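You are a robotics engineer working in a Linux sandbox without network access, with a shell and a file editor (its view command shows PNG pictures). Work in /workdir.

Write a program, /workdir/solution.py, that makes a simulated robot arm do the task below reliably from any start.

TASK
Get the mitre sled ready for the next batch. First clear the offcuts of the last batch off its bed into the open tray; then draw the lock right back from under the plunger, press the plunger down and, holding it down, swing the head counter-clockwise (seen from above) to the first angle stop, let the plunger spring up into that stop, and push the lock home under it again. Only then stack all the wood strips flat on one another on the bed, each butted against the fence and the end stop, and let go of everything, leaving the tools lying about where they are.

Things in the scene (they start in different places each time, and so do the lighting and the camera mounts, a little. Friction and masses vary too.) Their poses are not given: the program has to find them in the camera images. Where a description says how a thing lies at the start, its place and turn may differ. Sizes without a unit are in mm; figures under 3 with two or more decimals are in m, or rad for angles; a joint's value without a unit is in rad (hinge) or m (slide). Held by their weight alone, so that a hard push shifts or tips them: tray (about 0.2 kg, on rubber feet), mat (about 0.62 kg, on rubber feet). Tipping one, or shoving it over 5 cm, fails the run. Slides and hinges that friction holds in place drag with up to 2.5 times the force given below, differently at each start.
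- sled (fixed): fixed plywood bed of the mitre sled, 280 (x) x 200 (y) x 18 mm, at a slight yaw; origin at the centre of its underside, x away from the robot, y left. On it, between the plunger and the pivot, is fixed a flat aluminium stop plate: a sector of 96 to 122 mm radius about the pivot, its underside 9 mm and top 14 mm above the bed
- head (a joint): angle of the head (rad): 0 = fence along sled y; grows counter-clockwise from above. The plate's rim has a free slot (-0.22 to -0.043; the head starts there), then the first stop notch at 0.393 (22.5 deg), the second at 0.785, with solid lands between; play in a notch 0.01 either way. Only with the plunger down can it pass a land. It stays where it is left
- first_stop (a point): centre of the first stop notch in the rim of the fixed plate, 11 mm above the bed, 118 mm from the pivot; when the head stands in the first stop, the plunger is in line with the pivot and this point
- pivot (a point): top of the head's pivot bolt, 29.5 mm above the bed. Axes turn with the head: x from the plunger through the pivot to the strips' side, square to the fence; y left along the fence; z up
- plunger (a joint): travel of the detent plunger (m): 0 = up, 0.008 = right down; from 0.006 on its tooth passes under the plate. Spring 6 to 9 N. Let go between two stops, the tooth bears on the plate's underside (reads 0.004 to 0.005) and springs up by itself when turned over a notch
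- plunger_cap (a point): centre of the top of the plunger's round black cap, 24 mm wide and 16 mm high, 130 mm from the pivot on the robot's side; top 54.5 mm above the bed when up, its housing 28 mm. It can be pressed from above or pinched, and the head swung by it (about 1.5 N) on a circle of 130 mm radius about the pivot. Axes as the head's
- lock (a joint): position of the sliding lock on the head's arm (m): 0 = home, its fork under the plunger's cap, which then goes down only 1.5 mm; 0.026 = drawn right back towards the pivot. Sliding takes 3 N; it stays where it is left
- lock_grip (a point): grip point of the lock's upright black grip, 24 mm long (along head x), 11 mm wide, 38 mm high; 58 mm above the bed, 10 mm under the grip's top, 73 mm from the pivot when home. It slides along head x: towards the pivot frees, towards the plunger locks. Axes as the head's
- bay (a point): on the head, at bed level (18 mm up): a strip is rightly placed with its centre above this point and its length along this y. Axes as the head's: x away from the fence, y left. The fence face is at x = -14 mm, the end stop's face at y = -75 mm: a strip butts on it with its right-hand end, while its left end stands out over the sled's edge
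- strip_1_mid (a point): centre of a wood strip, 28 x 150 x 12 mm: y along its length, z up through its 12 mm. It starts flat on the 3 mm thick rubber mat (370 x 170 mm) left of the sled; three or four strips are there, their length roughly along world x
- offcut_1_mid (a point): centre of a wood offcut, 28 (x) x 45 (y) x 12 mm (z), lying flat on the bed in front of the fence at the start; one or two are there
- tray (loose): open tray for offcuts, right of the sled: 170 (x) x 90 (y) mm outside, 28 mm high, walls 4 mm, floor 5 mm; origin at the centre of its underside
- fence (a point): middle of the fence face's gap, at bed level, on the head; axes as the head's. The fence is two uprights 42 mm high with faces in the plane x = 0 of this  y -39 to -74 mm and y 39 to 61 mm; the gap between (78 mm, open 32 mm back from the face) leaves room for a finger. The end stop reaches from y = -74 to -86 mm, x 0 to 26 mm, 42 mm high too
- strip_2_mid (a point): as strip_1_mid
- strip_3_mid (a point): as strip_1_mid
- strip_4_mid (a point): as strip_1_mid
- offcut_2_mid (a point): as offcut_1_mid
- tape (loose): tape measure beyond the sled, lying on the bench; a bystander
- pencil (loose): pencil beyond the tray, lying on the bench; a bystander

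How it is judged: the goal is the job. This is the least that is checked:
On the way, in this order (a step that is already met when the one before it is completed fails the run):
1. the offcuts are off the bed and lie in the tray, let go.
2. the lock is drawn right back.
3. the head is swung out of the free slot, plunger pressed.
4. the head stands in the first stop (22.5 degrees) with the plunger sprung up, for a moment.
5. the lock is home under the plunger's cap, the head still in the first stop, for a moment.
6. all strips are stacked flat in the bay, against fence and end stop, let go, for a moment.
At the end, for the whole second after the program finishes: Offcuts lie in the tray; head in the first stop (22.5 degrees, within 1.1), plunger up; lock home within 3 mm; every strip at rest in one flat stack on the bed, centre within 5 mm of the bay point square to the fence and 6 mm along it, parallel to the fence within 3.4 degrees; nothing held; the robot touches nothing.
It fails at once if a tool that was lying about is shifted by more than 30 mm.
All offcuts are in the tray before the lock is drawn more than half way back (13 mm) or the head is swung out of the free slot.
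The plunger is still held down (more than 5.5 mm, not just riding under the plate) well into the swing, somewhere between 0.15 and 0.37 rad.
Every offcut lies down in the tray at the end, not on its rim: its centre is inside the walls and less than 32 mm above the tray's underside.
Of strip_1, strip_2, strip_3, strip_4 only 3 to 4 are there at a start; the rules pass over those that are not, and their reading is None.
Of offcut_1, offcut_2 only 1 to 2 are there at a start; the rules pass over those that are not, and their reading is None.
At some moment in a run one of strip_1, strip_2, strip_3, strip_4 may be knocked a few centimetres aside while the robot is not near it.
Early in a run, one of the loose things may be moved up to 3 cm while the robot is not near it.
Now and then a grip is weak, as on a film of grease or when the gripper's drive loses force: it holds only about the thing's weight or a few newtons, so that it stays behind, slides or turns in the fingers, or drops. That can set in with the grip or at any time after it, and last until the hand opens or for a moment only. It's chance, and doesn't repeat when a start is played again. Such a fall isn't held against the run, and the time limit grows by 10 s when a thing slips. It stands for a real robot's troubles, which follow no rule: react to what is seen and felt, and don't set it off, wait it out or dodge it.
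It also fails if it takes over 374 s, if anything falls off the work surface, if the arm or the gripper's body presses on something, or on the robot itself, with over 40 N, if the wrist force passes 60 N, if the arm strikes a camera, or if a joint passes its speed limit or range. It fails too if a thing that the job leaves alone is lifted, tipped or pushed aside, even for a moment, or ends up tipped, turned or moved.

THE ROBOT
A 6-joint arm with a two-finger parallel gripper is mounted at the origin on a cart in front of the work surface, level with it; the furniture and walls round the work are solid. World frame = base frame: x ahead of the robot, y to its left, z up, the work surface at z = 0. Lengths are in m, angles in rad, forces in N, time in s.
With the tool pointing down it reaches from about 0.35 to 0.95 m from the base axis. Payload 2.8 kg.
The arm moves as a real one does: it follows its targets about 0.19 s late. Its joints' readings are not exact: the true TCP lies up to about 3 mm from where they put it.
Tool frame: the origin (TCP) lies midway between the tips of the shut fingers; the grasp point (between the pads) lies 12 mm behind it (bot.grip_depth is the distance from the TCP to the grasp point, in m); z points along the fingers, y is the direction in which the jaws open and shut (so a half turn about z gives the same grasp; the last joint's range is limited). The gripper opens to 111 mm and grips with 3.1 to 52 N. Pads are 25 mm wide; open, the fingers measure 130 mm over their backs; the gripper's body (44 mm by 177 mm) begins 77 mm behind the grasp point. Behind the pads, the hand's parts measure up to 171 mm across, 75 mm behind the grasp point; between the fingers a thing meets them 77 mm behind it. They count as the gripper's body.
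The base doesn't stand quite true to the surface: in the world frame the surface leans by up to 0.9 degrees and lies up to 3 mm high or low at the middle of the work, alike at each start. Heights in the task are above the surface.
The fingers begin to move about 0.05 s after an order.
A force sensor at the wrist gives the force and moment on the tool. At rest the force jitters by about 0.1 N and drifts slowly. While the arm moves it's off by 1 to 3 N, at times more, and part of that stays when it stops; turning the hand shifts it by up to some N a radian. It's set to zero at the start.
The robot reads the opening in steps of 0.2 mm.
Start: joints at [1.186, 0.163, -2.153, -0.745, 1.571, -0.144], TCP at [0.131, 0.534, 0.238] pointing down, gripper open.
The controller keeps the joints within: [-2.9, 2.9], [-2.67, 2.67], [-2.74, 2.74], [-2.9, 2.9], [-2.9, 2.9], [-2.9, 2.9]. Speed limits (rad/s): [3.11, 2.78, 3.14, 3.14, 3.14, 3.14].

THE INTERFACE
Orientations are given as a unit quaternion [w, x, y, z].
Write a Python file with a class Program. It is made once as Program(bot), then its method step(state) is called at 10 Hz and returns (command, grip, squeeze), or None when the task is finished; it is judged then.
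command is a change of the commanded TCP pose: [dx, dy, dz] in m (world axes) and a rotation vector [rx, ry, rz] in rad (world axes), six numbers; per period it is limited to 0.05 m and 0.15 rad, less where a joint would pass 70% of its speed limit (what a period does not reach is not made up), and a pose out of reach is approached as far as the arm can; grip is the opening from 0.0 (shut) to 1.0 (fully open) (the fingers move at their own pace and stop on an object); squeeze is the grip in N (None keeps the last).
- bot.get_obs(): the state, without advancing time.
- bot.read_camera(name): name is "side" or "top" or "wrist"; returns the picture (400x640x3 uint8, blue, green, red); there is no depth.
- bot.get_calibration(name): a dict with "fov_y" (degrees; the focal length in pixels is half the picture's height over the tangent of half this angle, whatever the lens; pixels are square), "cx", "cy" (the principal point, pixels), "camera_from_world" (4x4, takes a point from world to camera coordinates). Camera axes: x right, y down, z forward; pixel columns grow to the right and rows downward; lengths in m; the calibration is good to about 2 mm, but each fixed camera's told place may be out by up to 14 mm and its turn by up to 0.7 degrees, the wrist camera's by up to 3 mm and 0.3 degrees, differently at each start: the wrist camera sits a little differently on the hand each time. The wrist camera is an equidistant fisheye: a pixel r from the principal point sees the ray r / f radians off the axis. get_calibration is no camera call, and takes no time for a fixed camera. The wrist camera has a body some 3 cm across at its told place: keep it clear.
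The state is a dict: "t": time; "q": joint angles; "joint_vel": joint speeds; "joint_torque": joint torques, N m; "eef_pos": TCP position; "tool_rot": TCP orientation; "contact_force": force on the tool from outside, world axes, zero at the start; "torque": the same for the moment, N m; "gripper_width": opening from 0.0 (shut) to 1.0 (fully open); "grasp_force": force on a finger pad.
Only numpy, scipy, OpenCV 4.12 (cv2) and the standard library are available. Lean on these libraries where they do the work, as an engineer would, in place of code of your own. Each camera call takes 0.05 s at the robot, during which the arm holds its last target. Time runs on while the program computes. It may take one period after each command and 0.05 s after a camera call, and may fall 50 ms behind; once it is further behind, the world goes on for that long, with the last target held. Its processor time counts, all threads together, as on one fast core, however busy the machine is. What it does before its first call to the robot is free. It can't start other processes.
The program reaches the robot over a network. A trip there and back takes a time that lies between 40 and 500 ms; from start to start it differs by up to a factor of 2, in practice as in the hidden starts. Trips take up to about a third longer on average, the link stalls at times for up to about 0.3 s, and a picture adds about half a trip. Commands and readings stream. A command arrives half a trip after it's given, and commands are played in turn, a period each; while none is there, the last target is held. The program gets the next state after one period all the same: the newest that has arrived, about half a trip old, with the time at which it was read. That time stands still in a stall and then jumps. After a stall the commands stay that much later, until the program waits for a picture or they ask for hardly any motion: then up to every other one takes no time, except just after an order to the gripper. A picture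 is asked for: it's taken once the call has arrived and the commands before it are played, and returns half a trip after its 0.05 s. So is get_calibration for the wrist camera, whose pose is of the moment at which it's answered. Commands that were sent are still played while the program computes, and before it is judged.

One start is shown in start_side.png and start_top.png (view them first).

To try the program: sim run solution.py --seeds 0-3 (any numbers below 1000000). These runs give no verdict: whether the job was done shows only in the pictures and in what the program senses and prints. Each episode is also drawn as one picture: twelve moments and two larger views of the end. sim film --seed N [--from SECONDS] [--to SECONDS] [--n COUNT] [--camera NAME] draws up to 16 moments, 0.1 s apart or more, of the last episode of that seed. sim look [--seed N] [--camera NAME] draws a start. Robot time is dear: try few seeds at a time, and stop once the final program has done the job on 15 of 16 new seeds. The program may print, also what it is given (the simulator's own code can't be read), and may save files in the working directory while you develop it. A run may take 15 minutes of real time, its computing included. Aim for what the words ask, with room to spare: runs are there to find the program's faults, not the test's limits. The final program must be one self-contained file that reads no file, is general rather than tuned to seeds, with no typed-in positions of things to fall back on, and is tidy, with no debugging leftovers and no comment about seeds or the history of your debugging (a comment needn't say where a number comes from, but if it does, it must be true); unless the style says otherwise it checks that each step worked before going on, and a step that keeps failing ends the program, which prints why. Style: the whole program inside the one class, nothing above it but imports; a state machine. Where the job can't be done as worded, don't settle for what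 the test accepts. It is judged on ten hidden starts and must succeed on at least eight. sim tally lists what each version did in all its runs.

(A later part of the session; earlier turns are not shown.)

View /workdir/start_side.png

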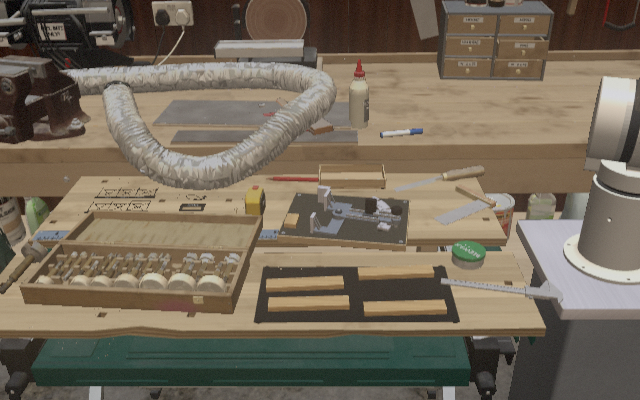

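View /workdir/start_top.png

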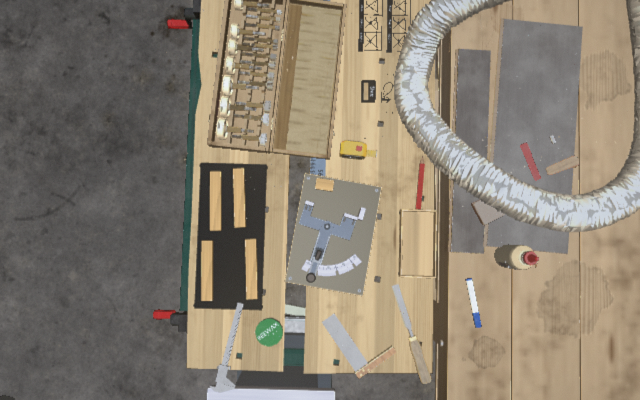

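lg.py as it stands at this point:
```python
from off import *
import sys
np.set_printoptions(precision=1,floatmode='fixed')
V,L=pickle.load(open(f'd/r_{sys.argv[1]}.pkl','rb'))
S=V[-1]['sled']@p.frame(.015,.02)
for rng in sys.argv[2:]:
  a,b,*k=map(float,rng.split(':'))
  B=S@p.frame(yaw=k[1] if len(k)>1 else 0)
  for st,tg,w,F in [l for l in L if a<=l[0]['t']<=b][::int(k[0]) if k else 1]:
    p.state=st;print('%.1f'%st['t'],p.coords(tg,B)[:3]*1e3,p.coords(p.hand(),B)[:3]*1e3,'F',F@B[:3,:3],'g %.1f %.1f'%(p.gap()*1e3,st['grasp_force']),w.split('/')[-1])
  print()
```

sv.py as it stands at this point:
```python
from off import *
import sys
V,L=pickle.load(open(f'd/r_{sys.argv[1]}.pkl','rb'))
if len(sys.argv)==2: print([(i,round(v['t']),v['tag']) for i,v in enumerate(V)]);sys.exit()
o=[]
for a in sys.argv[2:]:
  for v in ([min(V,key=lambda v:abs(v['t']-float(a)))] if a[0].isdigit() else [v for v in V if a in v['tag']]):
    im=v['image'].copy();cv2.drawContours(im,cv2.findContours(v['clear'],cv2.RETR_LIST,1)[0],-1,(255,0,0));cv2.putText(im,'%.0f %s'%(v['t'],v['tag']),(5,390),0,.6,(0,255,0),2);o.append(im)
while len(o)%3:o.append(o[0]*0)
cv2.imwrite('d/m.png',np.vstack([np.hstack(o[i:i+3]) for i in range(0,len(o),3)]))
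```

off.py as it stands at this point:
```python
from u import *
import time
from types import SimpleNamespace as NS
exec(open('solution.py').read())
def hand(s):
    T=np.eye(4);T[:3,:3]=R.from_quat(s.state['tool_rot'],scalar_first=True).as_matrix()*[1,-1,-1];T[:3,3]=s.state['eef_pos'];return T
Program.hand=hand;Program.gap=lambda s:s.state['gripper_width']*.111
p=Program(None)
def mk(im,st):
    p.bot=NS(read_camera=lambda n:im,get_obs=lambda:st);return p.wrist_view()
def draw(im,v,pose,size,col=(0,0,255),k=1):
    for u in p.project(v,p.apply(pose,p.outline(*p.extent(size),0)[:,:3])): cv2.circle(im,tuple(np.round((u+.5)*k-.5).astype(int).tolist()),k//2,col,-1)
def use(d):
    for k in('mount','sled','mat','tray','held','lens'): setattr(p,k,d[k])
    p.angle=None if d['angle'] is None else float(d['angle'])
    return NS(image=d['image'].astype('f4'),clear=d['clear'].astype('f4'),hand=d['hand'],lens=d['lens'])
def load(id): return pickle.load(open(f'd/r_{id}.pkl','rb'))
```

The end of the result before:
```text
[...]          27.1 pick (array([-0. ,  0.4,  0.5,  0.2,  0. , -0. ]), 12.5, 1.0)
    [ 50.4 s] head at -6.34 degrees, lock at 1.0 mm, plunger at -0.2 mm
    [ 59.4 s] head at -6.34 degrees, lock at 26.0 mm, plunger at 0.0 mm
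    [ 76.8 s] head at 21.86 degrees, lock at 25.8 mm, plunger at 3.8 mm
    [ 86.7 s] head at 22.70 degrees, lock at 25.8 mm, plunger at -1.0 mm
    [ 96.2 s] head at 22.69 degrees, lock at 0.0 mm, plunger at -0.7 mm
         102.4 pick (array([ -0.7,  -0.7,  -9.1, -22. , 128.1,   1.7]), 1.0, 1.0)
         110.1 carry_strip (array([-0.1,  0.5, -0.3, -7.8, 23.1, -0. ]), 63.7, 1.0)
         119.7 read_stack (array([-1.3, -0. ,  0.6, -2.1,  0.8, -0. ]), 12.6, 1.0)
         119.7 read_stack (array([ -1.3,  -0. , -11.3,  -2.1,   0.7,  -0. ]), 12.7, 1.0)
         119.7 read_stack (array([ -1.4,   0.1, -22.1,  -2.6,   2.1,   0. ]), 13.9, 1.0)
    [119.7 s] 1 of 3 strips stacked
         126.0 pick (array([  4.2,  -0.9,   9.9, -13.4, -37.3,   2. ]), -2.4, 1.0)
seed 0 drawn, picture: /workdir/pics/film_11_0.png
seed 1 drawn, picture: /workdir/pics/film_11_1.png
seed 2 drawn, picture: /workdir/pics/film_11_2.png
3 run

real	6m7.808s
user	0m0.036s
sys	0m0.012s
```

```bash
cd /workdir; ls -la d/*.pkl; python3 lg.py 45144 133:139:3:.393 159:163:3:.393;python3 lg.py 66824 80:85:3:.393; python3 sv.py 66824 99 102.4 110 119.7 123 126; cp d/m.png d/m2.png;  python3 sv.py 45144 119 165.4 192 194.8 202.7 211
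```

View /workdir/d/m2.png

View /workdir/d/m.png

View /workdir/pics/film_11_1.png

```text
-rw-r--r-- 1 agent agent  2305558 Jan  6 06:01 d/p0_0.pkl
-rw-r--r-- 1 agent agent  8586459 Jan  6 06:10 d/p1_40601.pkl
-rw-r--r-- 1 agent agent 36289888 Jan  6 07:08 d/r_45144.pkl
-rw-r--r-- 1 agent agent 17350027 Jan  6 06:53 d/r_66824.pkl
-rw-r--r-- 1 agent agent 67108864 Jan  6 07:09 d/r_76888.pkl
133.1 [62.0 11.2  7.1] [63.2 12.1  8.7] F [ 0.1  0.2 -0.0] g 27.6 25.0 seat
133.3 [61.4 10.6  6.7] [62.9 12.3  7.8] F [ 0.4 -0.3  0.5] g 27.6 25.0 seat
133.6 [60.8 10.0  6.3] [63.2 12.1  8.1] F [-0.0  0.0 -0.1] g 27.6 25.0 seat
133.9 [60.2  9.4  5.9] [62.2 10.9  7.6] F [0.6 0.1 0.2] g 27.6 25.0 seat
134.2 [59.6  8.8  5.5] [61.7 10.1  7.3] F [0.4 0.3 0.1] g 27.6 25.0 seat
134.5 [59.0  8.2  5.0] [61.6 10.1  6.8] F [0.8 6.4 1.3] g 27.6 25.0 seat
134.8 [58.4  8.0  4.6] [61.6 10.0  6.5] F [0.5 8.7 2.9] g 27.6 25.0 seat
135.1 [57.8  8.0  4.2] [61.6  9.9  6.2] F [-1.0 15.1  7.9] g 27.6 25.0 seat
135.4 [57.2  8.0  4.1] [61.6  9.8  6.2] F [-4.4 20.9 13.5] g 27.6 25.0 seat
135.7 [56.6  8.0  4.1] [61.8  9.8  6.1] F [-7.5 26.4 18.4] g 27.6 25.0 seat
136.1 [56.0  8.0  4.1] [61.8  9.7  6.1] F [-2.4 23.3 13.0] g 27.6 25.0 seat
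136.3 [55.4  8.0  4.1] [61.6  9.7  6.1] F [ 4.1 18.8  7.5] g 27.6 25.0 seat
136.6 [54.8  8.0  4.1] [61.4  9.7  6.1] F [ 5.1 18.5  8.4] g 27.6 25.0 seat
136.9 [54.2  8.0  4.1] [61.0  9.7  6.1] F [ 6.0 18.8 10.1] g 27.6 25.0 seat
137.2 [53.6  8.0  4.1] [60.5  9.7  6.1] F [ 6.6 19.0 11.9] g 27.6 25.0 seat
137.5 [53.0  8.0  4.1] [60.3  9.7  6.1] F [ 6.2 19.5 13.4] g 27.6 25.0 seat
137.8 [53.0  8.0  4.1] [59.9  9.7  6.1] F [ 7.2 20.0 15.3] g 27.6 25.0 set_jaws
138.2 [53.0  8.0  4.1] [58.4  8.7  5.9] F [0.5 1.1 0.9] g 29.6 0.2 set_jaws
138.4 [53.0  8.0  4.1] [53.9  7.4  4.4] F [0.8 0.3 0.6] g 41.6 0.0 set_jaws
138.8 [53.0  8.0 35.9] [53.1  7.9  3.9] F [0.5 0.2 0.7] g 41.6 0.0 glide

159.1 [58.8  8.1 16.7] [61.4 10.1 18.3] F [0.5 7.6 2.0] g 27.6 25.0 seat
159.3 [58.2  8.1 16.3] [61.3 10.1 18.0] F [ 0.1 11.1  2.9] g 27.6 25.0 seat
159.7 [57.6  8.1 15.9] [61.3 10.0 17.7] F [-0.3 15.0  6.0] g 27.6 25.0 seat
159.9 [57.0  8.1 15.4] [61.4  9.9 17.7] F [-3.6 20.4 10.4] g 27.6 25.0 seat
160.2 [56.4  8.1 15.4] [61.6  9.9 17.6] F [-6.4 24.9 14.4] g 27.6 25.0 seat
160.6 [55.8  8.1 15.4] [61.7  9.8 17.6] F [-1.5 23.7 11.8] g 27.6 25.0 seat
160.8 [55.2  8.1 15.4] [61.6  9.8 17.6] F [ 1.9 17.8  6.0] g 27.6 25.0 seat
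161.1 [54.6  8.1 15.4] [61.4  9.8 17.7] F [ 5.2 19.6  7.2] g 27.6 25.0 seat
161.4 [54.0  8.1 15.4] [61.0  9.8 17.6] F [ 5.5 20.0  8.8] g 27.6 25.0 seat
161.7 [53.4  8.1 15.4] [60.8  9.8 17.6] F [ 6.1 20.7 10.2] g 27.6 25.0 seat
162.1 [53.0  8.1 15.4] [60.3  9.8 17.6] F [ 6.6 21.0 12.9] g 27.6 25.0 set_jaws
162.3 [53.0  8.1 15.4] [59.9  9.8 17.6] F [ 7.3 21.2 14.8] g 27.6 25.0 set_jaws
162.7 [53.0  8.1 15.4] [56.7  6.4 17.4] F [ 1.1 -0.1  0.9] g 38.5 0.0 set_jaws
162.9 [53.0  8.1 20.6] [53.9  7.4 15.8] F [ 0.1 -0.1  0.1] g 41.6 0.0 glide

80.0 [-130.0    0.6   51.0] [-129.8    0.9   59.1] F [ 0.2 -0.2 -0.4] g 0.4 0.0 glide
80.4 [-130.0    0.6   47.4] [-129.7    0.7   57.8] F [ 0.0 -0.6  0.1] g 0.4 0.0 glide
80.6 [-130.0    0.6   46.4] [-129.5    0.6   54.3] F [-0.0 -0.0  0.2] g 0.4 0.0 feel
81.0 [-130.0    0.6   46.0] [-129.4    0.5   49.6] F [ 0.1 -0.9 -0.3] g 0.4 0.0 feel
81.3 [-130.0    0.6   45.7] [-129.2    0.1   47.8] F [-4.8  1.4  7.8] g 0.4 3.9 feel
81.5 [-130.0    0.6   45.3] [-129.2    0.1   47.4] F [-5.3  1.8  8.0] g 0.4 4.0 feel
81.8 [-130.0    0.6   44.9] [-129.1    0.0   47.1] F [-5.3  1.5  8.0] g 0.4 4.1 feel
82.1 [-130.0    0.6   44.6] [-129.1    0.0   46.7] F [-5.3  1.4  8.3] g 0.4 4.1 feel
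82.5 [-130.0    0.6   44.2] [-129.1   -0.0   46.3] F [-5.9  1.6  8.4] g 0.4 4.2 feel
82.7 [-130.0    0.6   43.9] [-129.1    0.0   46.0] F [-5.7  1.2  8.4] g 0.4 4.3 feel
83.0 [-130.0    0.6   43.5] [-129.1    0.0   45.7] F [-5.9  1.6  8.5] g 0.4 4.4 feel
83.4 [-130.0    0.6   43.1] [-129.1   -0.1   45.4] F [-7.1  1.9 10.6] g 0.4 5.5 feel
83.7 [-130.0    0.6   43.1] [-129.0   -0.4   45.4] F [-9.8  2.3 14.9] g 0.4 7.6 settle
83.9 [-130.0    0.6   43.1] [-128.9   -0.6   45.3] F [-12.0   2.2  18.9] g 0.4 9.6 settle
84.2 [-130.0    0.6   43.1] [-128.8   -0.8   45.3] F [-13.1   2.3  20.7] g 0.4 10.5 settle
84.5 [-130.4    0.0   43.2] [-128.8   -0.8   45.3] F [-13.0   2.4  20.5] g 0.4 10.5 settle
84.9 [-130.4    0.0   43.2] [-128.9   -0.7   45.3] F [-13.2   2.6  20.5] g 0.4 10.5 settle
```

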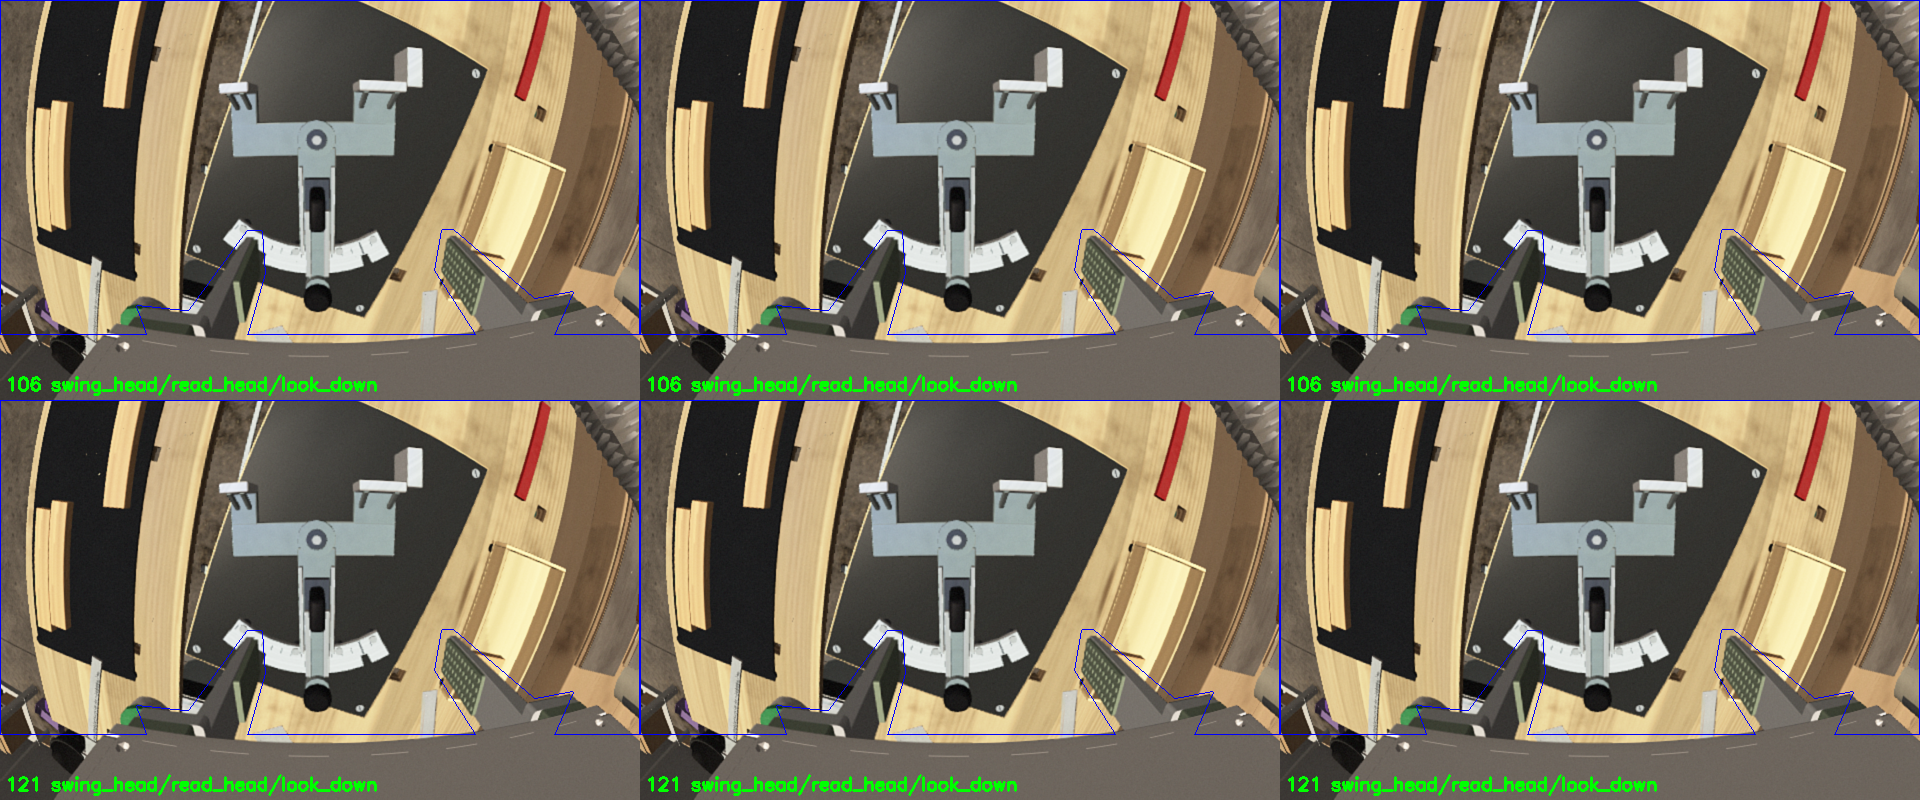

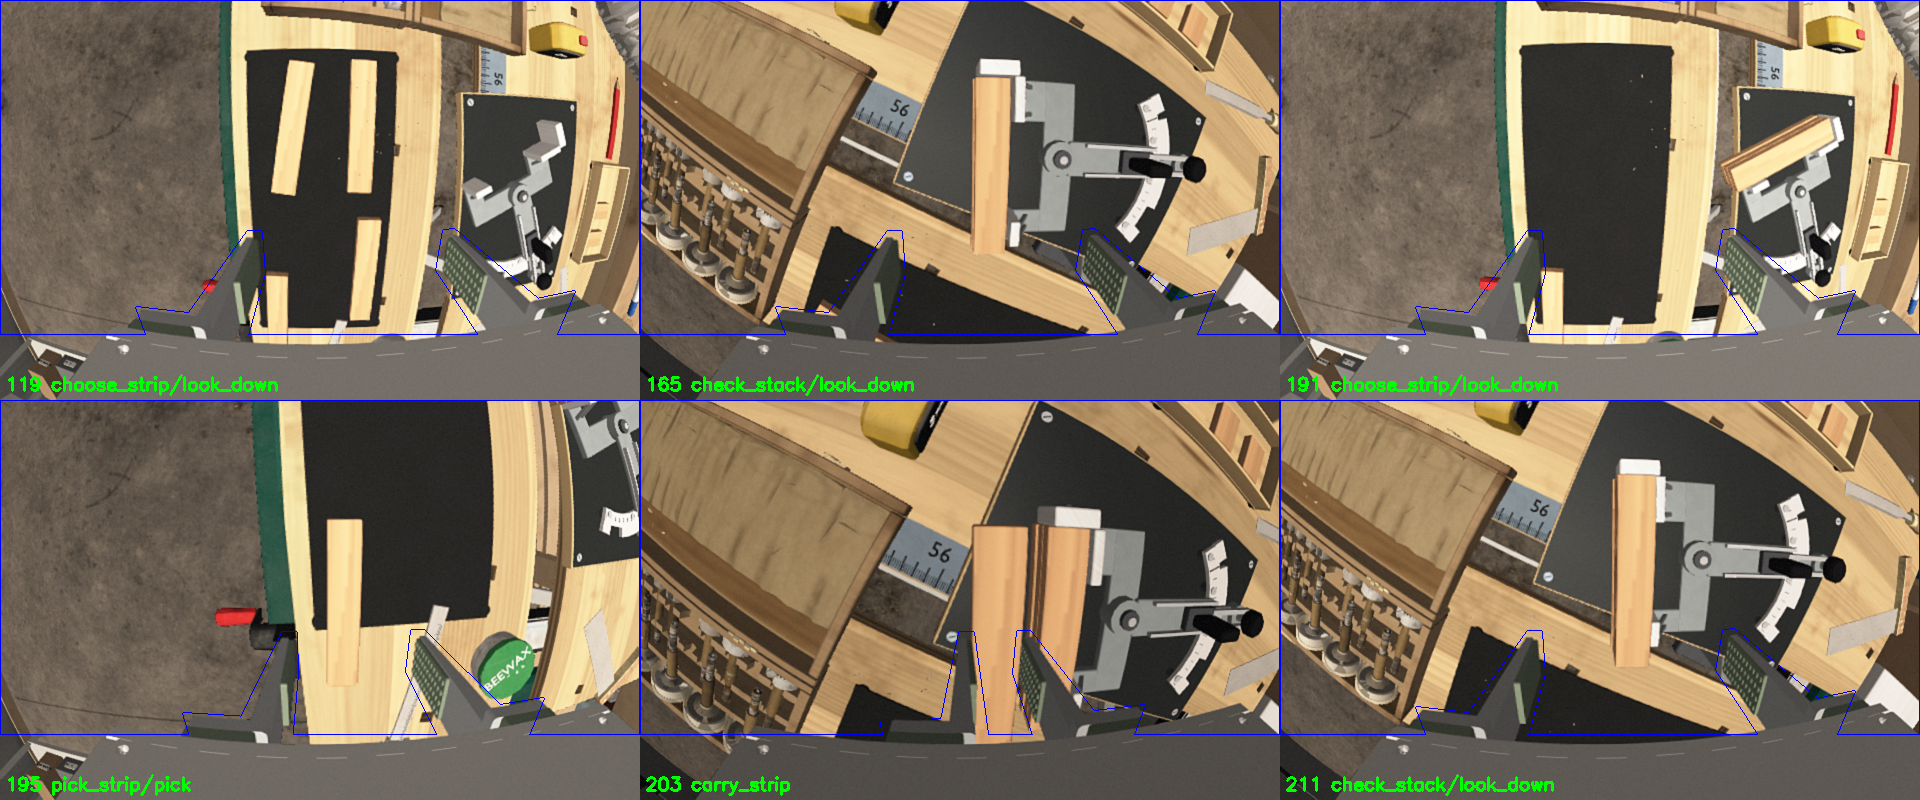

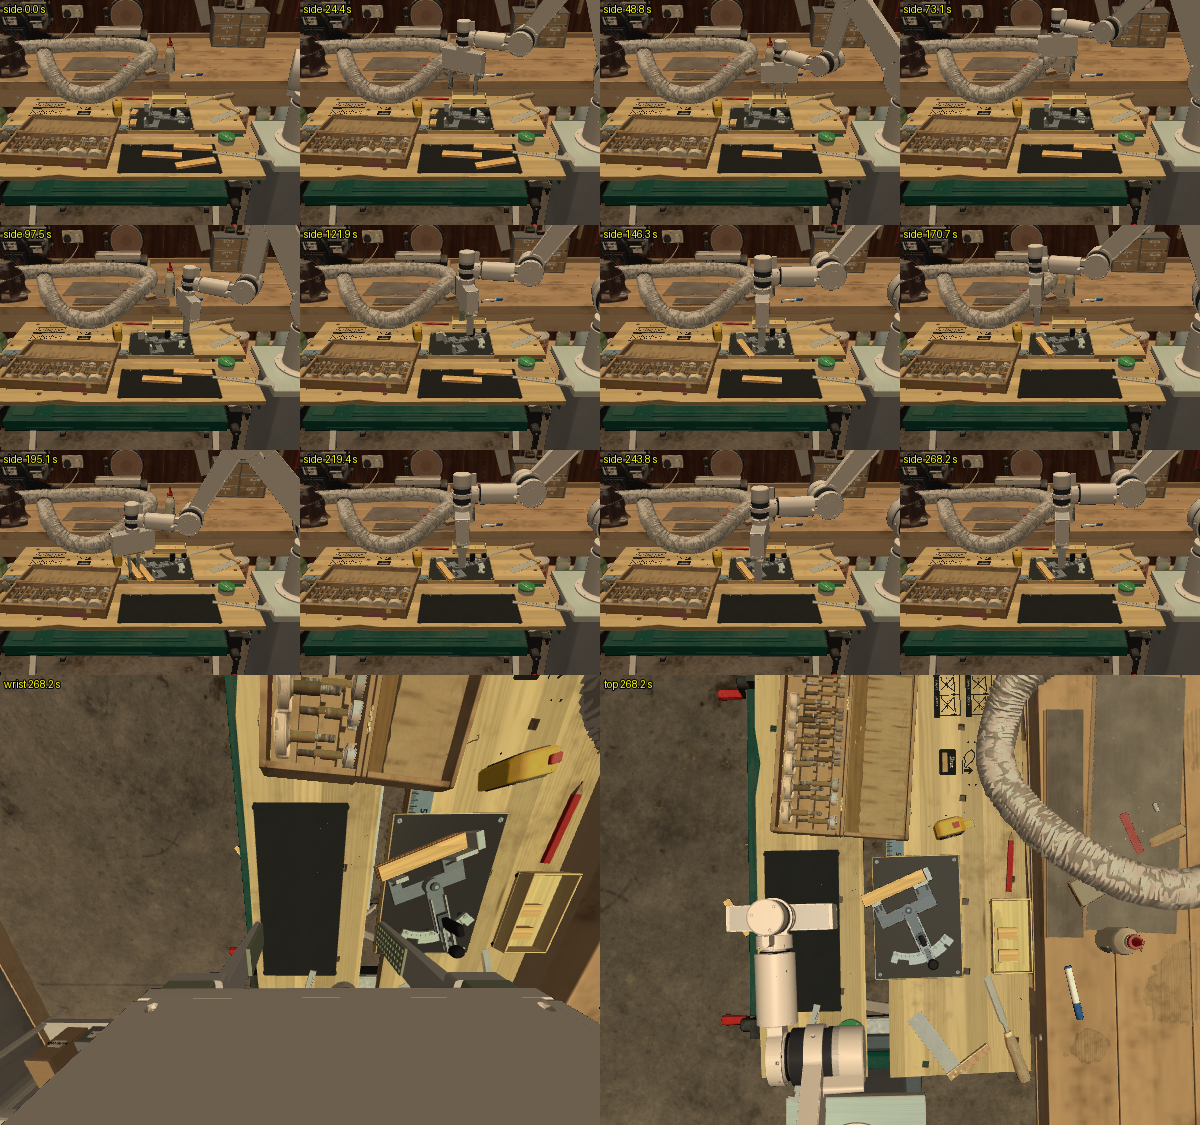

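```bash
cd /workdir; sim film --seed 1 --from 48 --to 74 --n 12 --camera top; sim film --seed 2 --from 122 --to 128.3 --n 6 --camera wrist; ls -t pics | head -3; python3 -c "
import cv2,glob,os,numpy as np
f=sorted(glob.glob('pics/*'),key=os.path.getmtime)[-2:];a=[cv2.imread(x) for x in f];a=[cv2.resize(i,(1600,i.shape[0]*1600//i.shape[1])) for i in a];cv2.imwrite('d/m.png',np.vstack(a))"
```

View /workdir/d/m.png

```text
picture: /workdir/pics/part_0_1.png
picture: /workdir/pics/part_1_2.png
part_1_2.png
part_0_1.png
film_11_2.png
```

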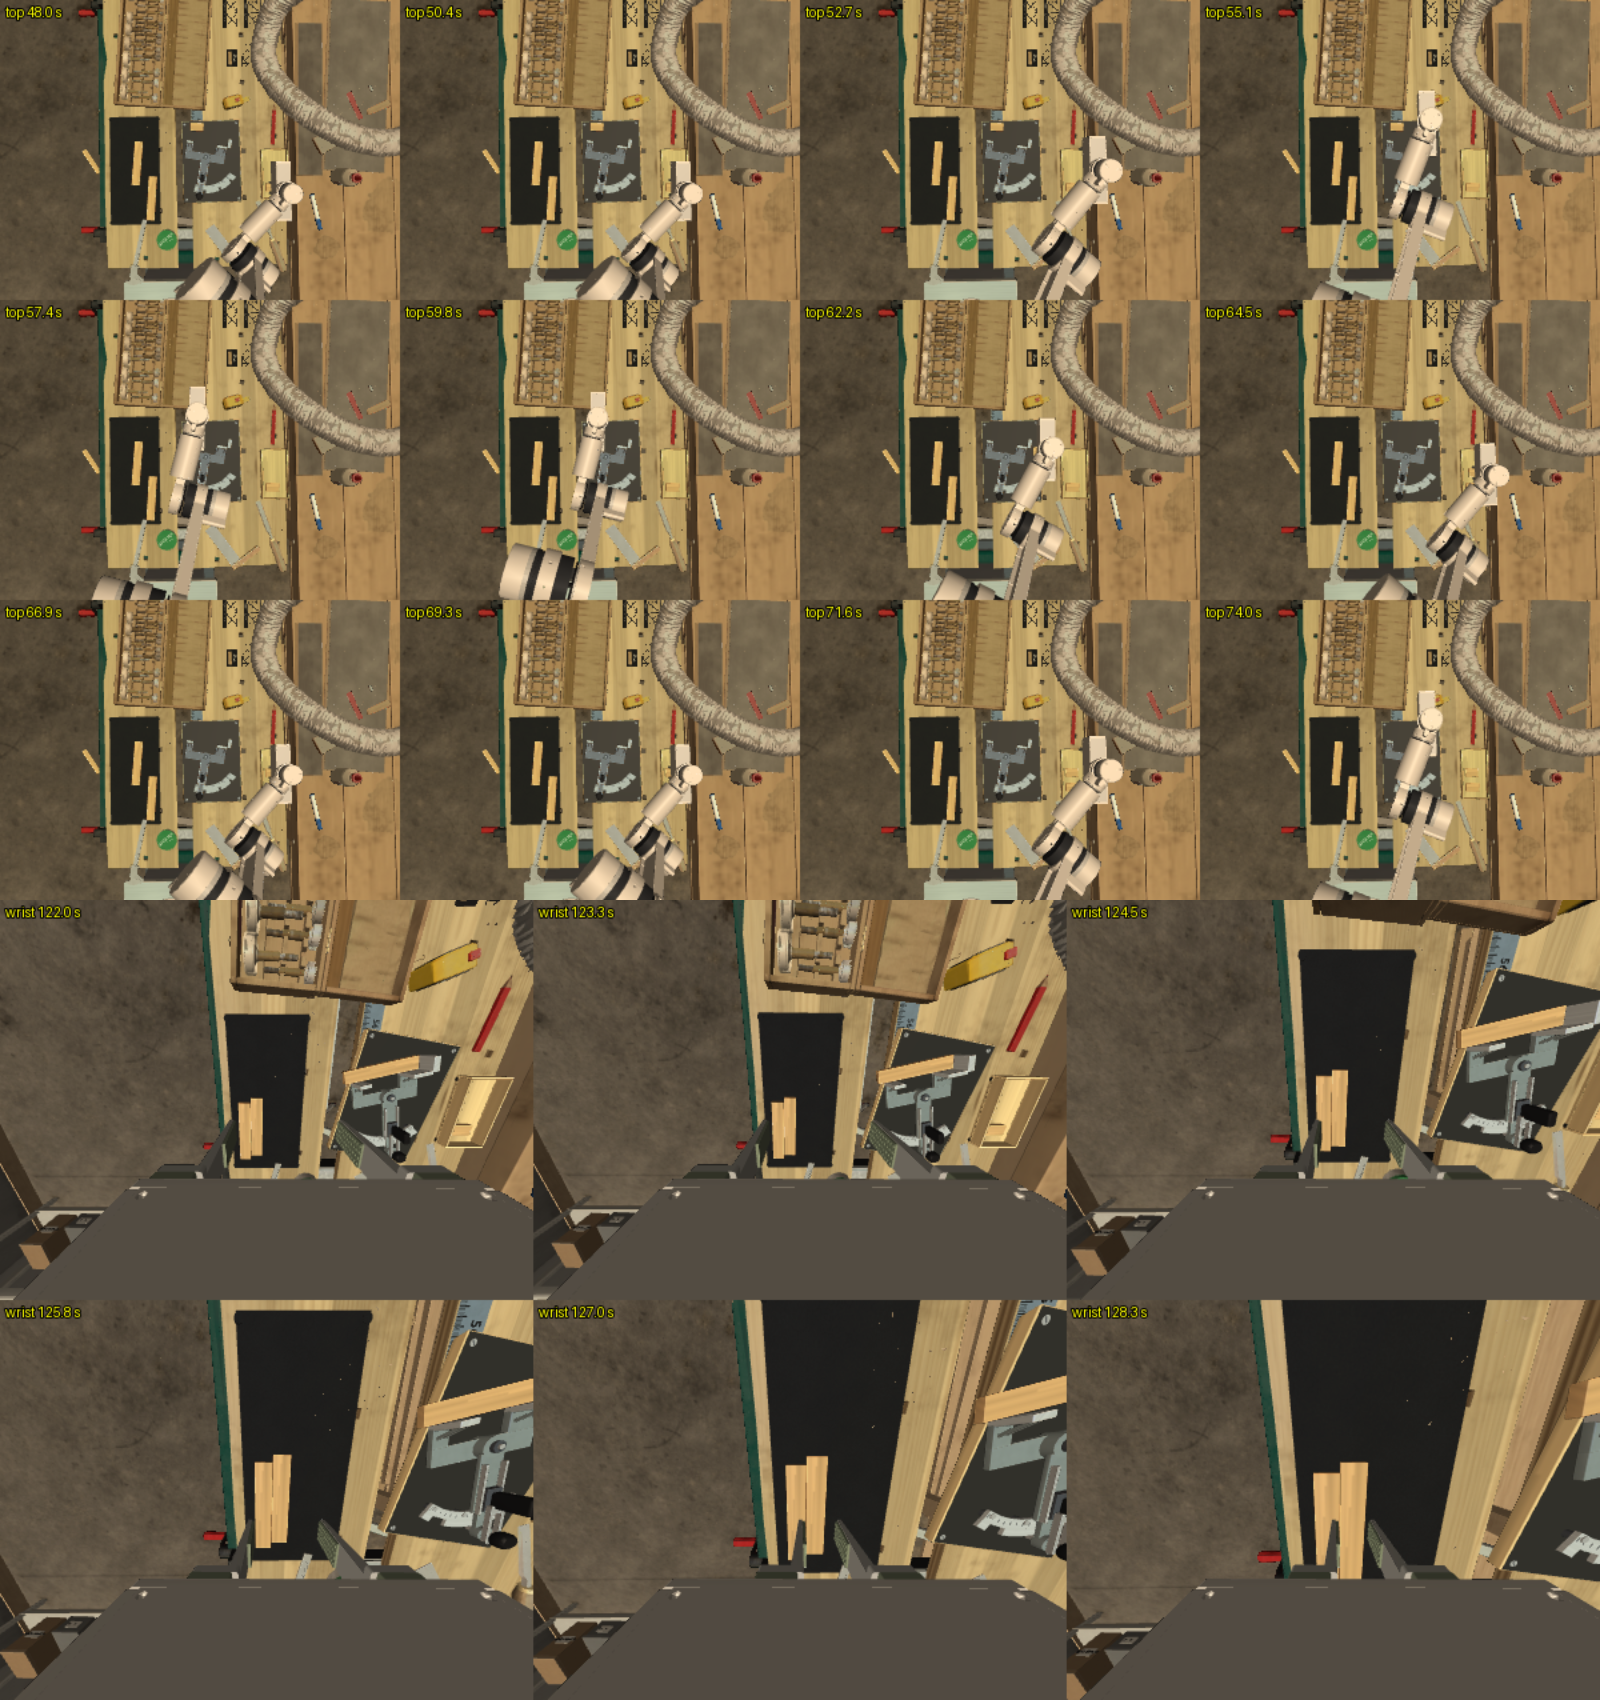

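```bash
cd /workdir; cat > t5.py <<'E'
from off import *
Rr=[]
for id in (66824,45144):
  V,L=load(id)
  for d in [d for d in V if 'read_head' in d['tag'] or 'choose_off' in d['tag']][:6]:
        v=use(d);s,a=p.fit_sled(v,p.sled);h=p.head_at(a,s);r=[]
        for pose,e,sg in [(h,p.outline(*b,.042,.002),1) for b in p.UPRIGHTS]+[(s,p.outline(*p.extent(p.BED,-.0015),0),-1)]:
            r+=[-np.median(p.misfit(p.match_edges(v,pose,e[e[:,6]==k],2,sg),pose)) for k in range(4)]
        r+=[-np.median(p.misfit(p.match_edges(v,s,e,2,1),s)) for e in (p.plate_arc(.122,.6,.73),p.plate_arc(.096,.9,.6))]
        print(id,np.round(r,1));Rr.append(r)
print(np.nanmean(Rr,0).round(2))
E
python3 t5.py 2>/dev/null
```

```text
66824 [-0.5 -0.   0.  -0.5  0.2 -0.4 -1.  -0.3 -0.5 -0.3  0.2 -0.  -0.2  0.2 -0.1 -0.2  0.5 -0.3]
66824 [-0.5 -0.1  0.  -0.6  0.3 -0.4 -1.  -0.3 -0.5 -0.2  0.2 -0.  -0.2  0.2 -0.1 -0.1  0.5 -0.3]
66824 [-0.7 -0.  -0.3 -0.5  0.2 -0.1 -1.4 -0.3 -0.6 -0.5  0.1 -0.  -0.1  0.5 -0.1 -0.4  0.6 -0.3]
66824 [-0.5 -0.  -0.1 -0.8  0.3 -0.2 -1.1 -0.2 -0.6 -0.5  0.1 -0.1 -0.2  0.6 -0.1 -0.3  0.6 -0.3]
66824 [-0.5 -0.1 -0.5 -1.   0.3 -0.3 -1.  -0.4 -0.6 -0.3  0.1 -0.3 -0.2  0.4 -0.2 -0.1  0.8 -0.4]
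66824 [-0.4 -0.1 -0.1 -1.   0.5 -0.4 -1.4 -0.3 -0.5 -0.  -0.3 -0.5 -0.2  0.3 -0.2 -0.1  0.6 -0.4]
45144 [-0.3 -0.1 -0.2 -0.6  0.2 -0.5 -0.8 -0.2 -0.6 -0.3  0.4 -0.  -0.2  0.2 -0.1 -0.2  0.4 -0.2]
45144 [-0.2 -0.1 -0.3 -0.6  0.1 -0.5 -0.6 -0.1 -0.6 -0.4  0.3 -0.3 -0.1  0.1 -0.1 -0.2  0.4 -0.2]
45144 [-0.2 -0.1 -0.2 -0.6  0.3 -0.5 -0.6 -0.1 -0.5 -0.2  0.2 -0.1 -0.2  0.2 -0.1 -0.2  0.4 -0.1]
45144 [-0.7  0.1 -0.3 -0.5  0.2 -0.5 -0.9 -0.4 -0.8 -0.3  0.2 -0.2 -0.2  0.5 -0.2 -0.3  0.5 -0.3]
45144 [-0.2  0.  -0.1 -0.9  0.1 -0.5 -0.9 -0.3 -0.8 -0.1  0.2 -0.4 -0.2  0.6 -0.2 -0.3  0.5 -0.2]
45144 [-0.4 -0.1 -0.1 -0.5  0.5 -0.3 -0.7 -0.3 -0.6 -0.2 -0.  -0.4 -0.1  0.3 -0.2 -0.   0.7 -0.1]
[-0.42 -0.06 -0.19 -0.67  0.27 -0.38 -0.94 -0.26 -0.61 -0.27  0.14 -0.19 -0.2   0.34 -0.13 -0.2   0.53 -0.27]
```

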